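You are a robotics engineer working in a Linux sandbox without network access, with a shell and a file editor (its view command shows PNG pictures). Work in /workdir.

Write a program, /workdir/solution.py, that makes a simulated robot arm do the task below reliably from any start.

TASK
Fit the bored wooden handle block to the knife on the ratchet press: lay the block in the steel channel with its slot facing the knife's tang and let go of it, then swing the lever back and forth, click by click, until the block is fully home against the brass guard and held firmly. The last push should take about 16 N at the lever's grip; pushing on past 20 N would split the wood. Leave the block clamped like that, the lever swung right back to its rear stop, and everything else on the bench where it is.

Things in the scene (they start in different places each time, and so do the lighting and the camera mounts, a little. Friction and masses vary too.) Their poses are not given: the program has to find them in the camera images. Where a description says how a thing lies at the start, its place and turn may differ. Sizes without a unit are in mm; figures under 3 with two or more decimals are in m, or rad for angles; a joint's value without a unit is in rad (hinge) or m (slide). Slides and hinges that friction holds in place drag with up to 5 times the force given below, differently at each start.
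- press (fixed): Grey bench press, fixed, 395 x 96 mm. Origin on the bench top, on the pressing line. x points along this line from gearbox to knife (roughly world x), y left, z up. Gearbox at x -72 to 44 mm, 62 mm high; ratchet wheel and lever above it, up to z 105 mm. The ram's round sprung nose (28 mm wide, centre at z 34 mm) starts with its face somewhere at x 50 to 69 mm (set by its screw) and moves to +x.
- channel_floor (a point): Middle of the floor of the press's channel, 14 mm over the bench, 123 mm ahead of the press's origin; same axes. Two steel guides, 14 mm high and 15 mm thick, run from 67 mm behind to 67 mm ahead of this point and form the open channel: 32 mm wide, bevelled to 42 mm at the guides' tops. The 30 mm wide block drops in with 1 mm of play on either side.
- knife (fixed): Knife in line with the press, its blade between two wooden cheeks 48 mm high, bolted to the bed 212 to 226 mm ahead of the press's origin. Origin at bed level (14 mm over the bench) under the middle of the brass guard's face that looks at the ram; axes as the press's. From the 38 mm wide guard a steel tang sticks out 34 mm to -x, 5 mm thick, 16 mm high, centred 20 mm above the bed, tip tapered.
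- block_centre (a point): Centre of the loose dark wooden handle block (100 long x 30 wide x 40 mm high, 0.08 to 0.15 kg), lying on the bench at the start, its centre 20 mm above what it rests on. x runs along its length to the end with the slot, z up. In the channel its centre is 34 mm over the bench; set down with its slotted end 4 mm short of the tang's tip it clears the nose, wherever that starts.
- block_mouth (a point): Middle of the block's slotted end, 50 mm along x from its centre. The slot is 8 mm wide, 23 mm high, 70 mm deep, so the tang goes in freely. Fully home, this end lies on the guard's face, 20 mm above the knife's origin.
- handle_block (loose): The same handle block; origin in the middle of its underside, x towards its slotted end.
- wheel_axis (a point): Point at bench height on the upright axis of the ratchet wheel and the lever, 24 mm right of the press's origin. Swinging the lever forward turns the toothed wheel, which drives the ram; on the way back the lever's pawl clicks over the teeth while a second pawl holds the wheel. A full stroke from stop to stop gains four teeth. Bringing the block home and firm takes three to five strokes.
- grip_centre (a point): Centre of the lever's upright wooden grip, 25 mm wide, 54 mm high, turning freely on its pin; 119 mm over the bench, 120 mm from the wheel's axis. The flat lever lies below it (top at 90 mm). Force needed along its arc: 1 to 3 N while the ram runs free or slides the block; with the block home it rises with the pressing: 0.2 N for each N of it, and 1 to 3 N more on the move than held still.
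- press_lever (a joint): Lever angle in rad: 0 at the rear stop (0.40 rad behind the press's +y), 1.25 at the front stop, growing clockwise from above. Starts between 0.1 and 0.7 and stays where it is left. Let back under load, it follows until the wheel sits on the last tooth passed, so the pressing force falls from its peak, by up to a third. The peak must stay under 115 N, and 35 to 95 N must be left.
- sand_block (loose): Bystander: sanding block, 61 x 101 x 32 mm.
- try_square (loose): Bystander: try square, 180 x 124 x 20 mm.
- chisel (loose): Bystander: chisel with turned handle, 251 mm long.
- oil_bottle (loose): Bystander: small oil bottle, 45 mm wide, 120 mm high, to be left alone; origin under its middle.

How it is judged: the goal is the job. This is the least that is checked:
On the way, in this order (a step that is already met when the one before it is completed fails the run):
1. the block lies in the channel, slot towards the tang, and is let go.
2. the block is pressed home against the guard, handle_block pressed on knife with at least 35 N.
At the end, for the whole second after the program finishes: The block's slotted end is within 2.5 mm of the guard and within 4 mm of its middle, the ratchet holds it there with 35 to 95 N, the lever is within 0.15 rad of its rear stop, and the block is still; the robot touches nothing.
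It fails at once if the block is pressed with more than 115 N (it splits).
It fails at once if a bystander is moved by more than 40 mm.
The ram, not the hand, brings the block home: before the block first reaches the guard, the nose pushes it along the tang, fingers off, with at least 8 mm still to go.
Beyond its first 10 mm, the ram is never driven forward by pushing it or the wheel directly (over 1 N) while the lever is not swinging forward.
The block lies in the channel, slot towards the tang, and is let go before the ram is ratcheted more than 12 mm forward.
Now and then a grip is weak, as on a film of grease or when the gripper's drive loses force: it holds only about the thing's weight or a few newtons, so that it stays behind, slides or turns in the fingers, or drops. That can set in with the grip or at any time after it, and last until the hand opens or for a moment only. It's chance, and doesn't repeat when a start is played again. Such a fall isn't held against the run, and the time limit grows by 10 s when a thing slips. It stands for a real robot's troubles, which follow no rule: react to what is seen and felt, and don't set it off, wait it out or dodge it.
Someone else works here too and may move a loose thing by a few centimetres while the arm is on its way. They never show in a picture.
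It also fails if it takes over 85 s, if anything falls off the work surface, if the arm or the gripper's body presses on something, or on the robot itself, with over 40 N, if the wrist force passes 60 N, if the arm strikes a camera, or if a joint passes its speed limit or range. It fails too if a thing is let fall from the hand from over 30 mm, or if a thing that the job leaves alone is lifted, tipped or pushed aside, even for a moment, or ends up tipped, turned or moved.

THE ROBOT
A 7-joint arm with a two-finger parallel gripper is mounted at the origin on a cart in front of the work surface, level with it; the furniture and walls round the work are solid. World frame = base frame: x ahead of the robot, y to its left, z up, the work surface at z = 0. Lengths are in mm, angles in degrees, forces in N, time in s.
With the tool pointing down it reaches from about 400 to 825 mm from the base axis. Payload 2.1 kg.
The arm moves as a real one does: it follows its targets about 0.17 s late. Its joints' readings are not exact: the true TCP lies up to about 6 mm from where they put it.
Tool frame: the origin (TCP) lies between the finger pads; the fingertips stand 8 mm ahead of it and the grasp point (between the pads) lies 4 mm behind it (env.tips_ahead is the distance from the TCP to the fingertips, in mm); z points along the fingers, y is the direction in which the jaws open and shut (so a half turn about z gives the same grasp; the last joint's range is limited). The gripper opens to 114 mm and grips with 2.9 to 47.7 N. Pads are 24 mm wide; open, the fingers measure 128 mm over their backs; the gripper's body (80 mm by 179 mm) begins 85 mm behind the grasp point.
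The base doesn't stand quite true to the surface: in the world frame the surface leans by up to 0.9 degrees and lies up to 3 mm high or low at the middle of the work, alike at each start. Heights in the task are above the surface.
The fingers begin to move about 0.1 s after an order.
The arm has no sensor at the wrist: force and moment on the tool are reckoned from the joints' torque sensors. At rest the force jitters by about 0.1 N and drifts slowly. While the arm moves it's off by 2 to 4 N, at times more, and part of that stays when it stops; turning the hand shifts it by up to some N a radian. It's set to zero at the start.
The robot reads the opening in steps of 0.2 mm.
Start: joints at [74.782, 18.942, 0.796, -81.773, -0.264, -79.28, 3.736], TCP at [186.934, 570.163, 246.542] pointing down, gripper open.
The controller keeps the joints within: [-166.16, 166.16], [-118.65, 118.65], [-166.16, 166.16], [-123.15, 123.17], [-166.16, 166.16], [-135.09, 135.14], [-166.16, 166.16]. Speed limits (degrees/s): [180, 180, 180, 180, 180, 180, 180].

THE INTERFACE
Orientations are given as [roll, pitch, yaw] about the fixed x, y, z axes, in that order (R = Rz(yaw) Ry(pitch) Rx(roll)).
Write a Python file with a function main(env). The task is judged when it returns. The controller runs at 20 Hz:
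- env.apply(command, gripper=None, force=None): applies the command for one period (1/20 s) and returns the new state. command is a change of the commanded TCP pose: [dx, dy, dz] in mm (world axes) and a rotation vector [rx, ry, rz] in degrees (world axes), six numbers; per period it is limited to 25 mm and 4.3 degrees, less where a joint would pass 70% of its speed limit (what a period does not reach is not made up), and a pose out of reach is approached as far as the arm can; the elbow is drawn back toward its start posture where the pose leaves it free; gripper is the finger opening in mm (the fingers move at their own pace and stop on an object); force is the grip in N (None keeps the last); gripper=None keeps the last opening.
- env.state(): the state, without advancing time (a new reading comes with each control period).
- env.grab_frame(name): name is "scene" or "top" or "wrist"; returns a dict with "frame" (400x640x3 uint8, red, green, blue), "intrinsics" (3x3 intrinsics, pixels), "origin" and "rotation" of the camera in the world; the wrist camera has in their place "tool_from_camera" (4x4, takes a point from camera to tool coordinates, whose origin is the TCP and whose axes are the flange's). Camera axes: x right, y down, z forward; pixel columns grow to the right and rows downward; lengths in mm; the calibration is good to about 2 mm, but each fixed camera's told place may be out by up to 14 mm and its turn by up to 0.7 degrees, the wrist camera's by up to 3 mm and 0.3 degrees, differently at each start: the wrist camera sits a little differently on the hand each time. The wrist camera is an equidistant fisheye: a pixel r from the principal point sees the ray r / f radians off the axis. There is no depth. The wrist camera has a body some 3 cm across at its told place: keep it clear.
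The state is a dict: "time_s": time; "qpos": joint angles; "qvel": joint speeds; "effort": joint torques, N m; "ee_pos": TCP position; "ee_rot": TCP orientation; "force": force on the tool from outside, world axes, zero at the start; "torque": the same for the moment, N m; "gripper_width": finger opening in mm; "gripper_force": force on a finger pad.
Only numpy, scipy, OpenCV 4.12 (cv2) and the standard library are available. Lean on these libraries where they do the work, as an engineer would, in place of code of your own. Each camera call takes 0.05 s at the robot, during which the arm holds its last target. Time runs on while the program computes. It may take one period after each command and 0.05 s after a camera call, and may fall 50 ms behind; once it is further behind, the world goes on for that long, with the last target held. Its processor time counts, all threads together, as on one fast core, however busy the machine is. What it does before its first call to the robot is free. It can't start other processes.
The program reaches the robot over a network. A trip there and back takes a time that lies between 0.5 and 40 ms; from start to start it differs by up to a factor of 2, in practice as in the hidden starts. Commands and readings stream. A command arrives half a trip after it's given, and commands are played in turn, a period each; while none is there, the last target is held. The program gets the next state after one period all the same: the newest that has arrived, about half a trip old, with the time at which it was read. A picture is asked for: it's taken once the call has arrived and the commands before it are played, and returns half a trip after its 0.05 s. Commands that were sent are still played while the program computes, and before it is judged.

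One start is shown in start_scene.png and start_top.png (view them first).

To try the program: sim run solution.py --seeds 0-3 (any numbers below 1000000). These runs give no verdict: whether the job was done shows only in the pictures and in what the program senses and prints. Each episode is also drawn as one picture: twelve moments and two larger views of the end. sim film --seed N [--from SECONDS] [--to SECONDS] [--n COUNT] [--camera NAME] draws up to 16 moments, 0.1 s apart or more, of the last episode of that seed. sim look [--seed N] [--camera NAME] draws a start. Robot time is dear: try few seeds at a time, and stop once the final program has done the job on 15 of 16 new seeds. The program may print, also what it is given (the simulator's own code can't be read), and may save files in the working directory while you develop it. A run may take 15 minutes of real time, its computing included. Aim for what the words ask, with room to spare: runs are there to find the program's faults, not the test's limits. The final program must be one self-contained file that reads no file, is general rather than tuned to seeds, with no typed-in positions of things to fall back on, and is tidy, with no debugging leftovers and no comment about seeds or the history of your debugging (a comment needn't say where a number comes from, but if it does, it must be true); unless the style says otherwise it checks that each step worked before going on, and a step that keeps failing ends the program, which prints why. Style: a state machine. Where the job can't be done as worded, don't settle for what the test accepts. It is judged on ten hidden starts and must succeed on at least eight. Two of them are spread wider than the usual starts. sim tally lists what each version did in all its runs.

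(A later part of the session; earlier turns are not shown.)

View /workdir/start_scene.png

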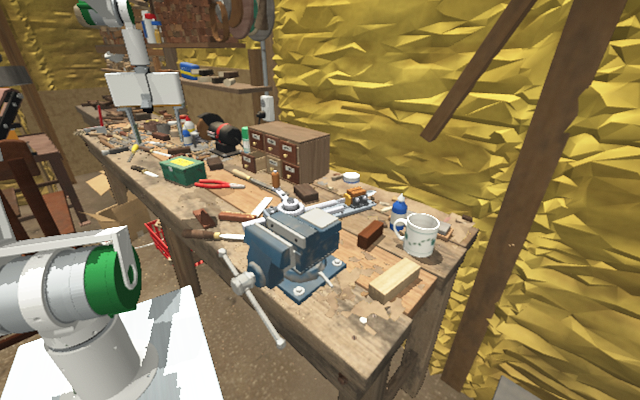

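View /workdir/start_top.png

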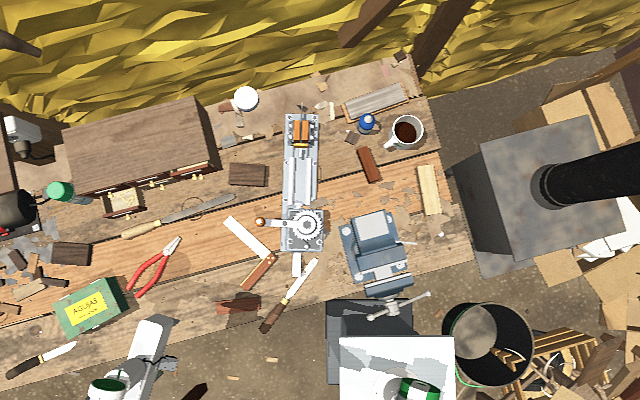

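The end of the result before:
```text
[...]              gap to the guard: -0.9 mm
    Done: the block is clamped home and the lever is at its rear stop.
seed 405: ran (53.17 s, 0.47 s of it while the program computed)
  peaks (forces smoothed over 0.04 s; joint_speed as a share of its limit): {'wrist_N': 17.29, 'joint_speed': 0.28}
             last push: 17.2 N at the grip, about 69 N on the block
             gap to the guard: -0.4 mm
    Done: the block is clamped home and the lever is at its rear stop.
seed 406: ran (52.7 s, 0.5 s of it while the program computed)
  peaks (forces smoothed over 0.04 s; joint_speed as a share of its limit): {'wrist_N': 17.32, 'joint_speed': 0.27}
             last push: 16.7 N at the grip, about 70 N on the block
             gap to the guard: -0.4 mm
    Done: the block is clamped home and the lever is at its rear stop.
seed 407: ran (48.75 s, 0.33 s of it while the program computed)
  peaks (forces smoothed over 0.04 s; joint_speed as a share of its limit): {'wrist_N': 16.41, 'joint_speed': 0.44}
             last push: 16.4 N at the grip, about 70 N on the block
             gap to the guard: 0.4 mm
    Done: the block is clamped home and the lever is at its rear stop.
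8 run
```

```bash
cd /workdir; sim run solution.py --seeds 408-415 > r4.txt; grep -v -E ' s  [a-z_]+$|printed' r4.txt; sim tally | tail -8; md5sum solution.py
```

```text
seed 408: ran (54.49 s, 0.49 s of it while the program computed)
  peaks (forces smoothed over 0.04 s; joint_speed as a share of its limit): {'wrist_N': 17.0, 'joint_speed': 0.27}; upsets: ['handle_block was moved 26 mm at 1.9 s']
             last push: 18.2 N at the grip, about 71 N on the block
             gap to the guard: -0.5 mm
    Done: the block is clamped home and the lever is at its rear stop.
seed 409: ran (53.5 s, 0.51 s of it while the program computed)
  peaks (forces smoothed over 0.04 s; joint_speed as a share of its limit): {'wrist_N': 17.42, 'joint_speed': 0.28}
             last push: 16.7 N at the grip, about 70 N on the block
             gap to the guard: -0.3 mm
    Done: the block is clamped home and the lever is at its rear stop.
seed 410: ran (51.73 s, 0.48 s of it while the program computed)
  peaks (forces smoothed over 0.04 s; joint_speed as a share of its limit): {'wrist_N': 17.1, 'joint_speed': 0.41}
             last push: 17.0 N at the grip, about 70 N on the block
             gap to the guard: -0.3 mm
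    Done: the block is clamped home and the lever is at its rear stop.
seed 411: ran (52.43 s, 0.32 s of it while the program computed)
  peaks (forces smoothed over 0.04 s; joint_speed as a share of its limit): {'wrist_N': 19.43, 'joint_speed': 0.28}; upsets: ['handle_block was moved 29 mm at 3.6 s']
             last push: 17.1 N at the grip, about 70 N on the block
             gap to the guard: -0.4 mm
    Done: the block is clamped home and the lever is at its rear stop.
seed 412: ran (51.95 s, 0.43 s of it while the program computed)
  peaks (forces smoothed over 0.04 s; joint_speed as a share of its limit): {'wrist_N': 17.85, 'joint_speed': 0.42}
             last push: 18.6 N at the grip, about 70 N on the block
             gap to the guard: -0.2 mm
    Done: the block is clamped home and the lever is at its rear stop.
seed 413: ran (52.96 s, 0.29 s of it while the program computed)
  peaks (forces smoothed over 0.04 s; joint_speed as a share of its limit): {'wrist_N': 17.19, 'joint_speed': 0.43}; upsets: ['handle_block was moved 29 mm at 3.6 s']
             last push: 16.9 N at the grip, about 70 N on the block
             gap to the guard: -0.4 mm
    Done: the block is clamped home and the lever is at its rear stop.
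seed 414: ran (51.78 s, 0.38 s of it while the program computed)
  peaks (forces smoothed over 0.04 s; joint_speed as a share of its limit): {'wrist_N': 17.98, 'joint_speed': 0.27}
             last push: 19.5 N at the grip, about 69 N on the block
             gap to the guard: 0.4 mm
    Done: the block is clamped home and the lever is at its rear stop.
seed 415: ran (52.94 s, 0.25 s of it while the program computed)
  peaks (forces smoothed over 0.04 s; joint_speed as a share of its limit): {'wrist_N': 17.36, 'joint_speed': 0.33}
             last push: 17.5 N at the grip, about 71 N on the block
             gap to the guard: -0.5 mm
    Done: the block is clamped home and the lever is at its rear stop.
seed 408 drawn, picture: /workdir/pics/film_67_408.png
seed 409 drawn, picture: /workdir/pics/film_67_409.png
seed 410 drawn, picture: /workdir/pics/film_67_410.png
seed 411 drawn, picture: /workdir/pics/film_67_411.png
seed 412 drawn, picture: /workdir/pics/film_67_412.png
seed 413 drawn, picture: /workdir/pics/film_67_413.png
seed 414 drawn, picture: /workdir/pics/film_67_414.png
seed 415 drawn, picture: /workdir/pics/film_67_415.png
8 run
version 21, dev_d.py: 1 runs, on seeds 15; peak wrist force 8 N, highest fall 0 mm, largest shift of a thing to be left alone 0 mm
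version 22, dev_d.py: 1 runs, on seeds 15; peak wrist force 10 N, highest fall 0 mm, largest shift of a thing to be left alone 0 mm
version 23, dev_d.py: 1 runs, on seeds 16; peak wrist force 9 N, highest fall 2 mm, largest shift of a thing to be left alone 0 mm
version 24, dev_d.py: 1 runs, on seeds 15; peak wrist force 8 N, highest fall 0 mm, largest shift of a thing to be left alone 0 mm
version 25, dev_d.py: 1 runs, on seeds 17; peak wrist force 35 N, highest fall 0 mm, largest shift of a thing to be left alone 0 mm
version 26, solution.py: 8 runs, on seeds 300-307; peak wrist force 18 N, highest fall 0 mm, largest shift of a thing to be left alone 0 mm
version 27, dev.py: 1 runs, on seeds 302; peak wrist force 16 N, highest fall 0 mm, largest shift of a thing to be left alone 0 mm
version 28, solution.py as it stands: 17 runs, on seeds 302,400-415; peak wrist force 19 N, highest fall 0 mm, largest shift of a thing to be left alone 2 mm
e7d55bfc0ac3b90aada00e1f2871ddcc  solution.py
```

```bash
cd /workdir; sim tally | cut -c1-200; for s in $(seq 400 415); do sim look --seed $s --camera top; done | awk '{print $2}' > l2.txt; python3 - <<'E'
import cv2,numpy as np
L=open('/workdir/l2.txt').read().split(); ims=[]
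for i,f in enumerate(L):
    im=cv2.resize(cv2.imread(f)[90:340,200:450],None,fx=1.9,fy=1.9,interpolation=cv2.INTER_CUBIC); cv2.putText(im,str(400+i),(5,25),0,.9,(255,255,255),2); ims.append(im)
cv2.imwrite('/workdir/m.png',np.vstack([np.hstack(ims[i:i+4]) for i in range(0,16,4)]))
E
```

View /workdir/m.png

```text
versions 1-16: 25 runs
version 17, solution.py: 8 runs, on seeds 200-207; peak wrist force 20 N, highest fall 0 mm, largest shift of a thing to be left alone 0 mm
version 18, dev_d.py: 1 runs, on seeds 14; peak wrist force 10 N, highest fall 16 mm, largest shift of a thing to be left alone 0 mm
version 19, dev_d.py: 1 runs, on seeds 14; peak wrist force 3 N, highest fall 23 mm, largest shift of a thing to be left alone 0 mm
version 20, dev_d.py: 1 runs, on seeds 9; peak wrist force 8 N, highest fall 5 mm, largest shift of a thing to be left alone 0 mm
version 21, dev_d.py: 1 runs, on seeds 15; peak wrist force 8 N, highest fall 0 mm, largest shift of a thing to be left alone 0 mm
version 22, dev_d.py: 1 runs, on seeds 15; peak wrist force 10 N, highest fall 0 mm, largest shift of a thing to be left alone 0 mm
version 23, dev_d.py: 1 runs, on seeds 16; peak wrist force 9 N, highest fall 2 mm, largest shift of a thing to be left alone 0 mm
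version 24, dev_d.py: 1 runs, on seeds 15; peak wrist force 8 N, highest fall 0 mm, largest shift of a thing to be left alone 0 mm
version 25, dev_d.py: 1 runs, on seeds 17; peak wrist force 35 N, highest fall 0 mm, largest shift of a thing to be left alone 0 mm
version 26, solution.py: 8 runs, on seeds 300-307; peak wrist force 18 N, highest fall 0 mm, largest shift of a thing to be left alone 0 mm
version 27, dev.py: 1 runs, on seeds 302; peak wrist force 16 N, highest fall 0 mm, largest shift of a thing to be left alone 0 mm
version 28, solution.py as it stands: 17 runs, on seeds 302,400-415; peak wrist force 19 N, highest fall 0 mm, largest shift of a thing to be left alone 2 mm
```

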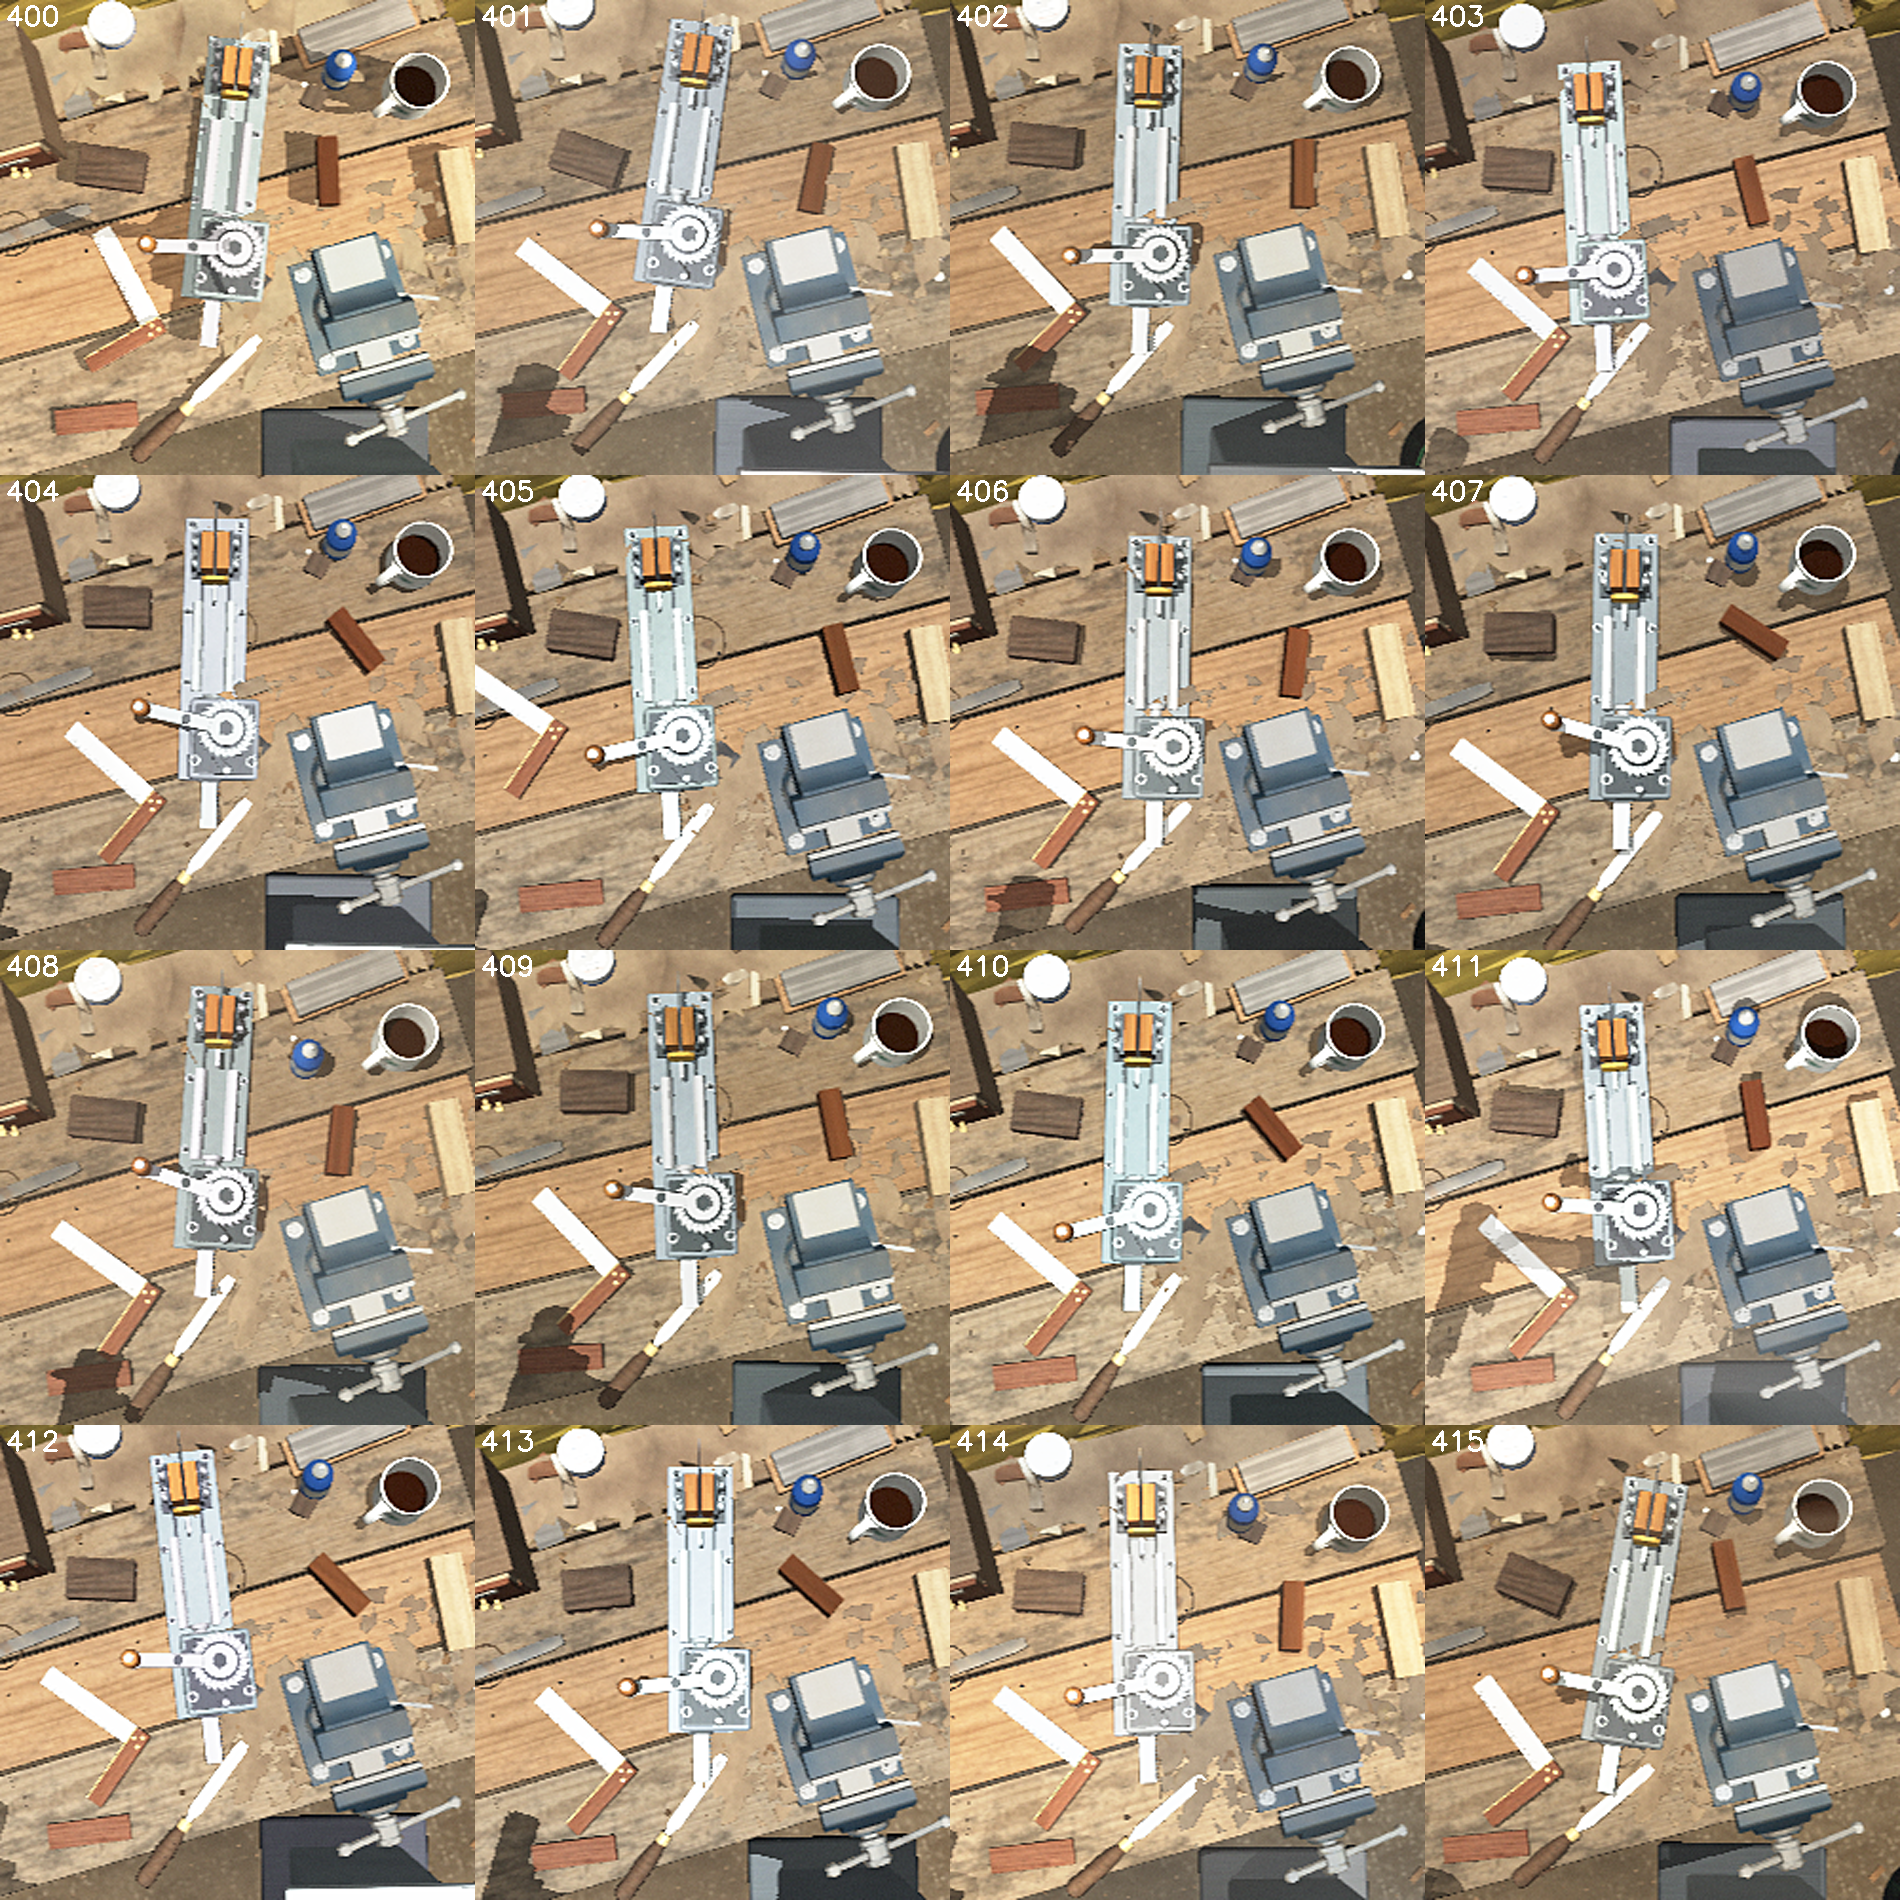

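```bash
cd /workdir; grep -E 'seed 4|grasp_block|lift_block|carry_block|align_block' r3.txt r4.txt | grep -v drawn | awk '{printf "%s ", ($0~/seed/)? "\n"$2 : $2}'; echo; sim film --seed 408 --from 6 --to 13 --n 12 --camera wrist; sim film --seed 411 --from 6 --to 12 --n 12 --camera wrist
```

```text

400: 4.4 9.1 9.9 11.3 
401: 4.3 8.9 9.7 11.4 
402: 4.5 9.1 9.9 11.6 
403: 4.3 8.9 9.8 11.4 
404: 4.4 8.9 9.7 11.5 
405: 4.5 9.1 9.9 11.8 
406: 4.4 9.1 9.9 11.5 
407: 4.5 9.0 9.9 11.9 
408: 4.4 9.1 9.9 12.9 
409: 4.5 9.1 9.9 11.7 
410: 4.5 9.1 10.0 11.7 
411: 4.3 8.8 9.6 11.3 
412: 4.4 9.0 9.8 11.5 
413: 4.4 8.9 9.7 11.6 
414: 4.4 9.0 9.9 11.6 
415: 4.1 8.7 9.5 11.0 
picture: /workdir/pics/part_0_408.png
picture: /workdir/pics/part_1_411.png
```

View /workdir/pics/part_0_408.png

View /workdir/pics/part_1_411.png

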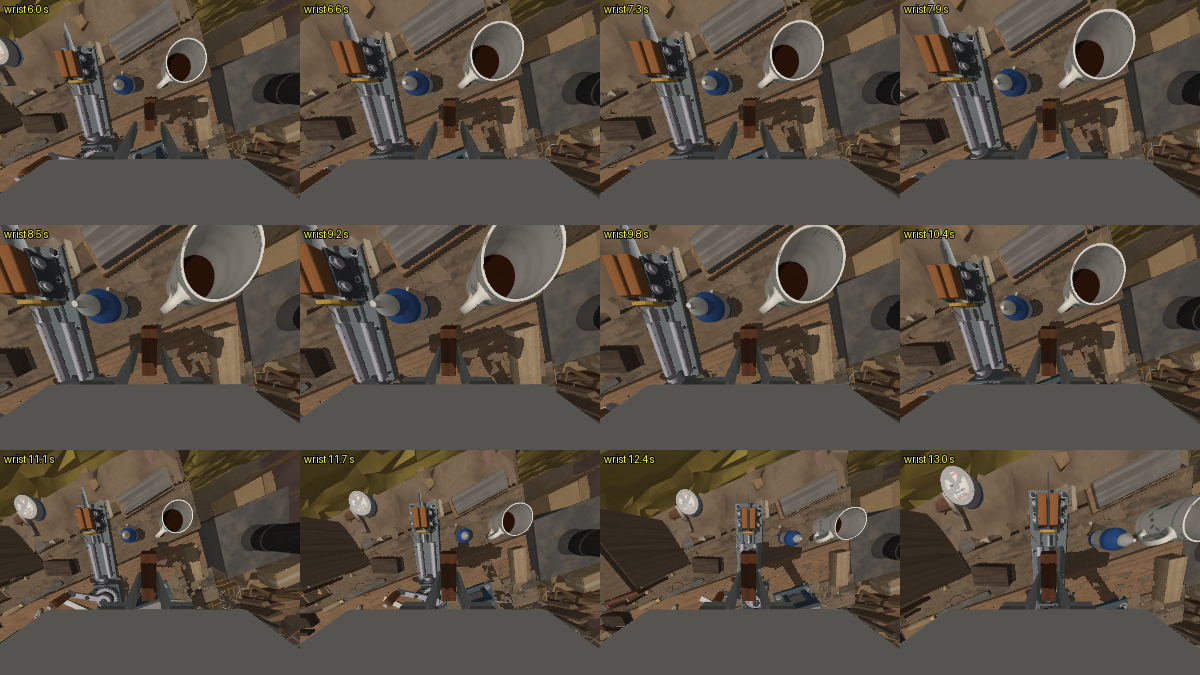

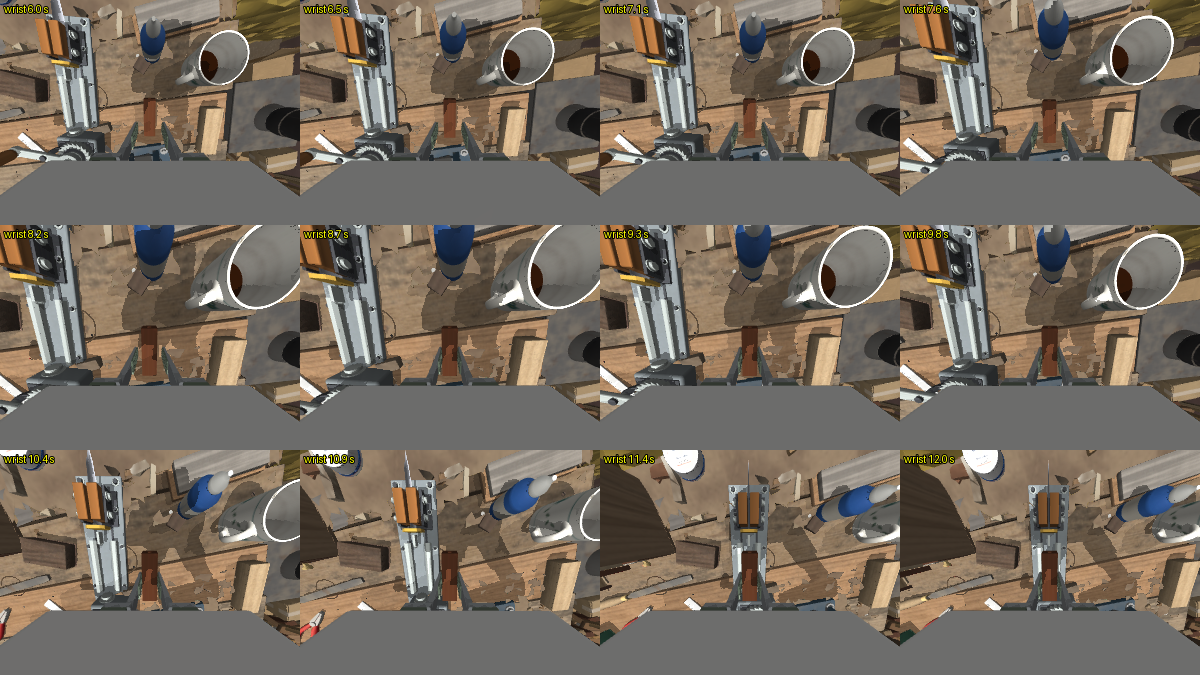

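```bash
cd /workdir; for s in $(seq 400 415); do sim film --seed $s --from 0 --to 46 --n 2 --camera top; done | awk '{print $2}' > l3.txt; python3 - <<'E'
import cv2,numpy as np
L=open('/workdir/l3.txt').read().split(); ims=[]
for i,f in enumerate(L):
    im=cv2.imread(f); h,w=im.shape[:2]
    if i==0: print(im.shape)
    a,b=(im[:,:300],im[:,300:600]) if h==225 else (im[:,:w//2],im[:,w//2:])
    d=cv2.absdiff(a,b).max(2); d=cv2.resize(np.clip(d.astype(int)*6,0,255).astype('u1'),(480,360)); o=cv2.resize(a,(480,360))//3; o[...,2]=np.maximum(o[...,2],d); cv2.putText(o,str(400+i),(5,45),0,.9,(255,255,255),2); ims.append(o)
cv2.imwrite('/workdir/m.png',np.vstack([np.hstack(ims[i:i+4]) for i in range(0,16,4)]))
E
```

View /workdir/m.png

```text
(450, 1200, 3)
```

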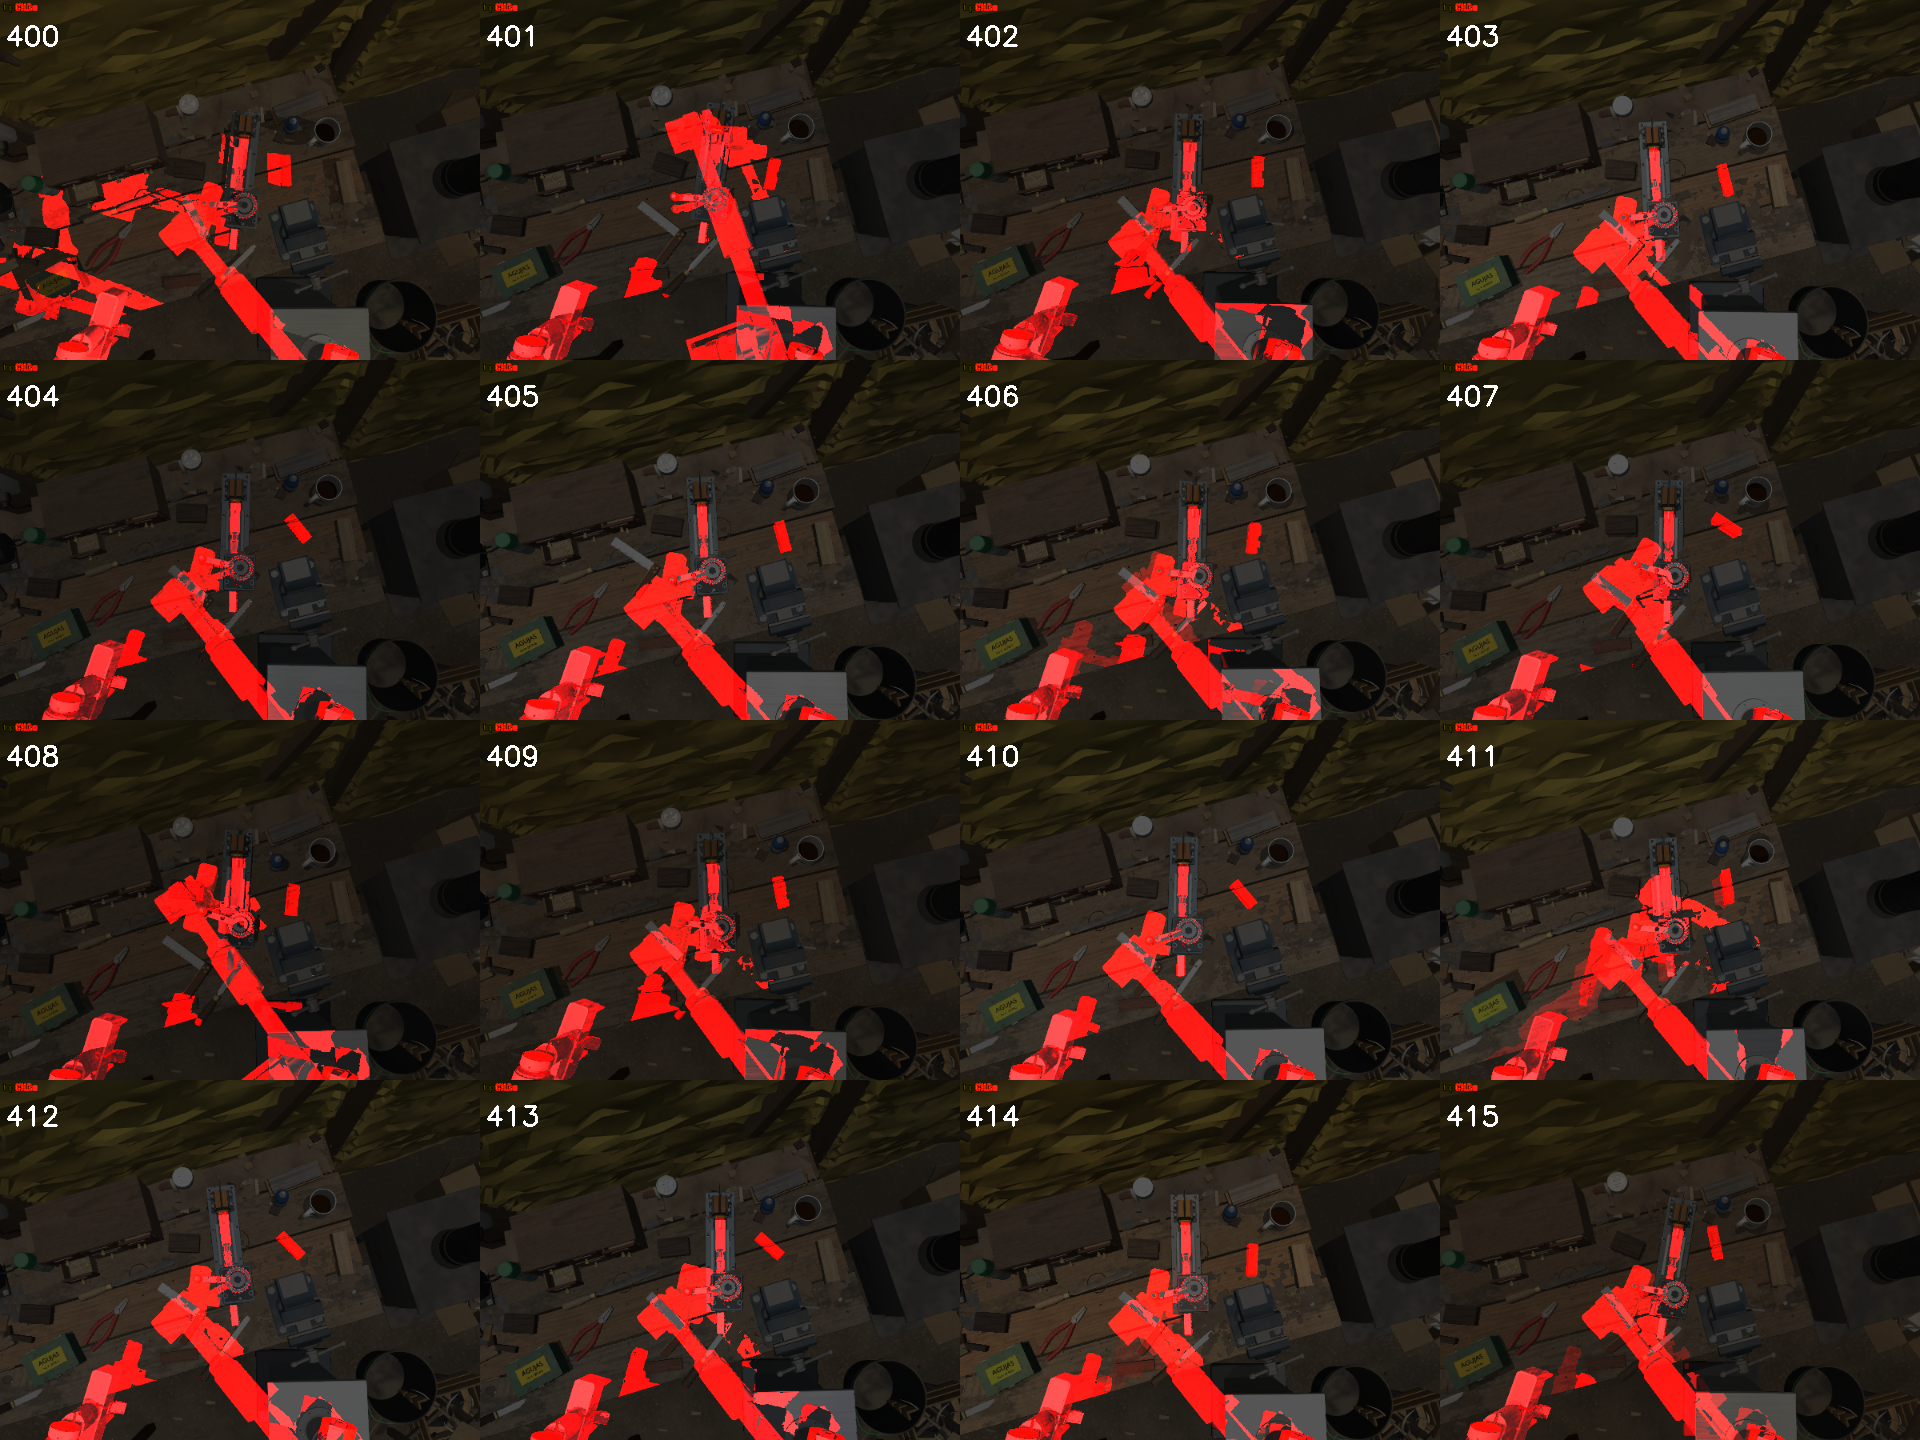

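```bash
cd /workdir; for t in 1 6 16; do sim film --seed 414 --from 0 --to $t --n 2 --camera top; done | awk '{print $2}' > l3.txt; python3 - <<'E'
import cv2,numpy as np
ims=[]
for f in open('/workdir/l3.txt').read().split():
    im=cv2.imread(f); a,b=im[:,:600],im[:,600:]; d=np.clip(cv2.absdiff(a,b).max(2).astype(int)*6,0,255).astype('u1'); o=b.copy()//2; o[...,2]=np.maximum(o[...,2],d)
    ims.append(cv2.resize(o[230:410,190:370],None,fx=3.5,fy=3.5,interpolation=cv2.INTER_NEAREST))
cv2.imwrite('/workdir/m.png',np.hstack(ims))
E
cat > idle.py <<'E'
import numpy as np
def main(env):
    for _ in range(120): env.apply(np.zeros(6))
E
sim run idle.py --seeds 414 | head -2; sim tally | tail -2
```

View /workdir/m.png

View /workdir/pics/film_67_415.png

```text
seed 414: ran (7.32 s)
  peaks (forces smoothed over 0.04 s; joint_speed as a share of its limit): {'wrist_N': 0.17, 'joint_speed': 0.0}
version 28, solution.py as it stands: 17 runs, on seeds 302,400-415; peak wrist force 19 N, highest fall 0 mm, largest shift of a thing to be left alone 2 mm
version 29, idle.py: 1 runs, on seeds 414; peak wrist force 0 N, highest fall 0 mm, largest shift of a thing to be left alone 0 mm
```

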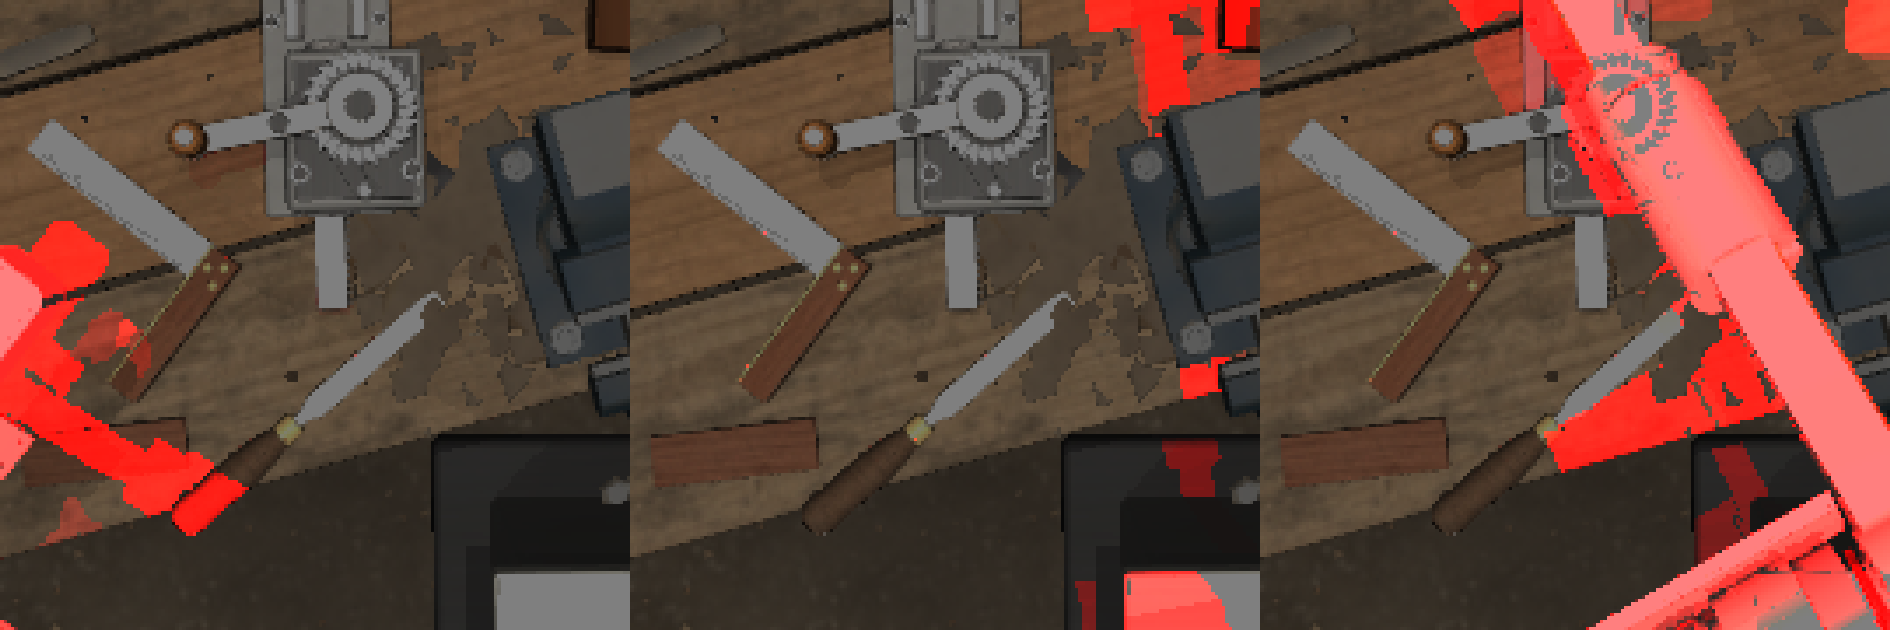

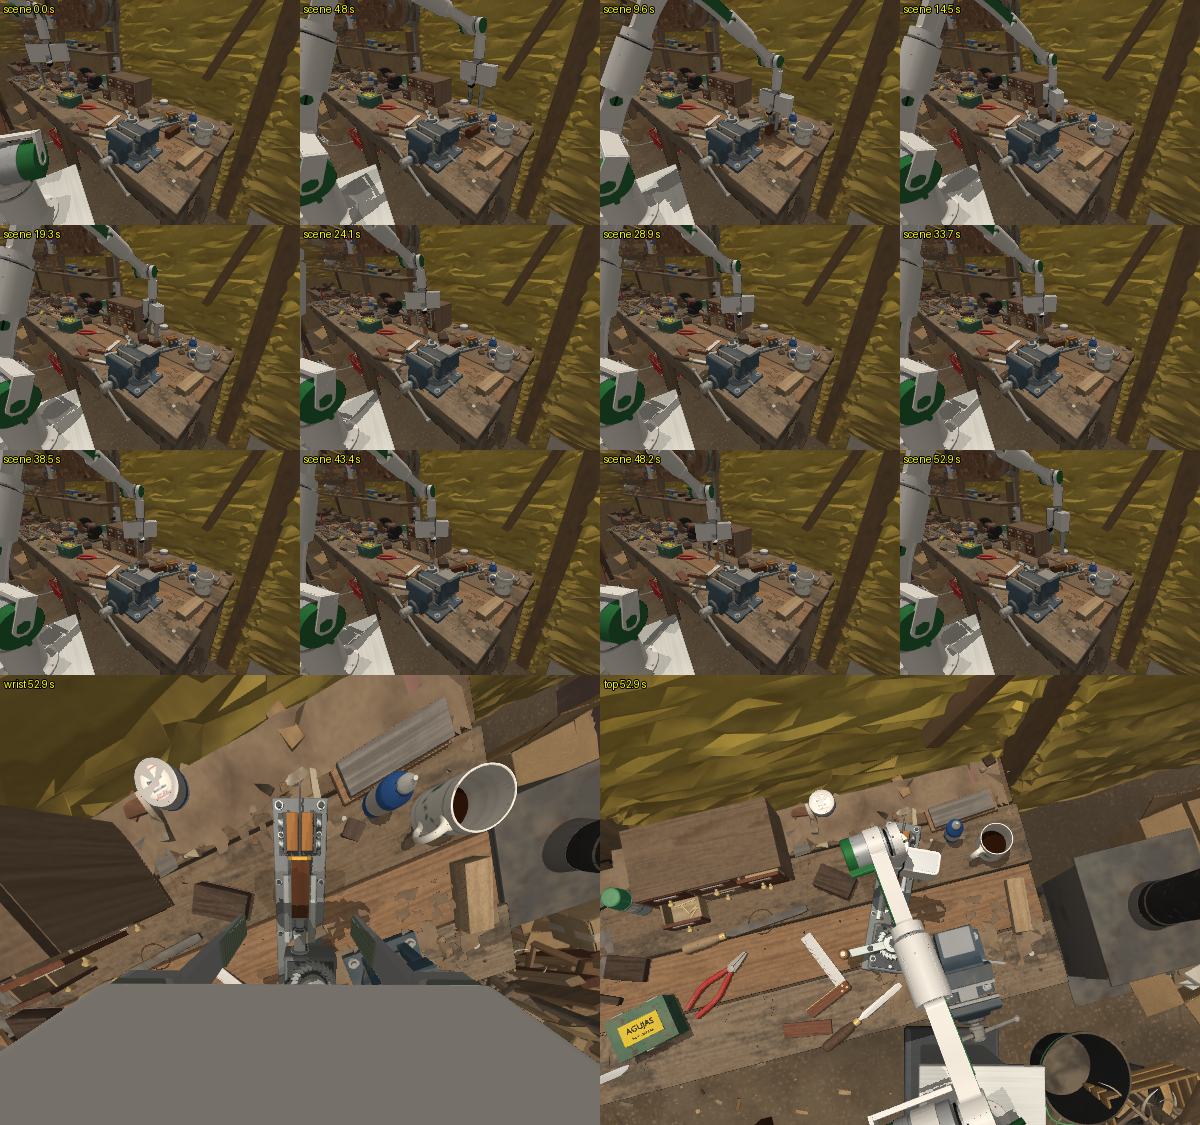

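```bash
cd /workdir && md5sum solution.py && wc -l solution.py && python3 -m py_compile solution.py && grep -nEi 'seed|dbg|open\(|imwrite|LOG' solution.py; sim tally | tail -30
```

```text
e7d55bfc0ac3b90aada00e1f2871ddcc  solution.py
1062 solution.py
110:        log = np.log(self.rgb)
111:        self.red = log[..., 0] - log[..., 1]
112:        self.warm = log[..., 0] - log[..., 2]
214:    rough = falls(np.where(is_ratio, np.log(first / np.maximum(second, 1)), (first - second) / 150))
245:            robust = np.sign(robust) * np.sqrt(np.log1p((robust / softness) ** 2))
380:        tall = cv2.morphologyEx(tall.astype(np.uint8), cv2.MORPH_OPEN, np.ones((11, 11), np.uint8))
versions 1-17: 33 runs
version 18, dev_d.py: 1 runs, on seeds 14; peak wrist force 10 N, highest fall 16 mm, largest shift of a thing to be left alone 0 mm
version 19, dev_d.py: 1 runs, on seeds 14; peak wrist force 3 N, highest fall 23 mm, largest shift of a thing to be left alone 0 mm
version 20, dev_d.py: 1 runs, on seeds 9; peak wrist force 8 N, highest fall 5 mm, largest shift of a thing to be left alone 0 mm
version 21, dev_d.py: 1 runs, on seeds 15; peak wrist force 8 N, highest fall 0 mm, largest shift of a thing to be left alone 0 mm
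version 22, dev_d.py: 1 runs, on seeds 15; peak wrist force 10 N, highest fall 0 mm, largest shift of a thing to be left alone 0 mm
version 23, dev_d.py: 1 runs, on seeds 16; peak wrist force 9 N, highest fall 2 mm, largest shift of a thing to be left alone 0 mm
version 24, dev_d.py: 1 runs, on seeds 15; peak wrist force 8 N, highest fall 0 mm, largest shift of a thing to be left alone 0 mm
version 25, dev_d.py: 1 runs, on seeds 17; peak wrist force 35 N, highest fall 0 mm, largest shift of a thing to be left alone 0 mm
version 26, solution.py: 8 runs, on seeds 300-307; peak wrist force 18 N, highest fall 0 mm, largest shift of a thing to be left alone 0 mm
version 27, dev.py: 1 runs, on seeds 302; peak wrist force 16 N, highest fall 0 mm, largest shift of a thing to be left alone 0 mm
version 28, solution.py as it stands: 17 runs, on seeds 302,400-415; peak wrist force 19 N, highest fall 0 mm, largest shift of a thing to be left alone 2 mm
version 29, idle.py: 1 runs, on seeds 414; peak wrist force 0 N, highest fall 0 mm, largest shift of a thing to be left alone 0 mm
```

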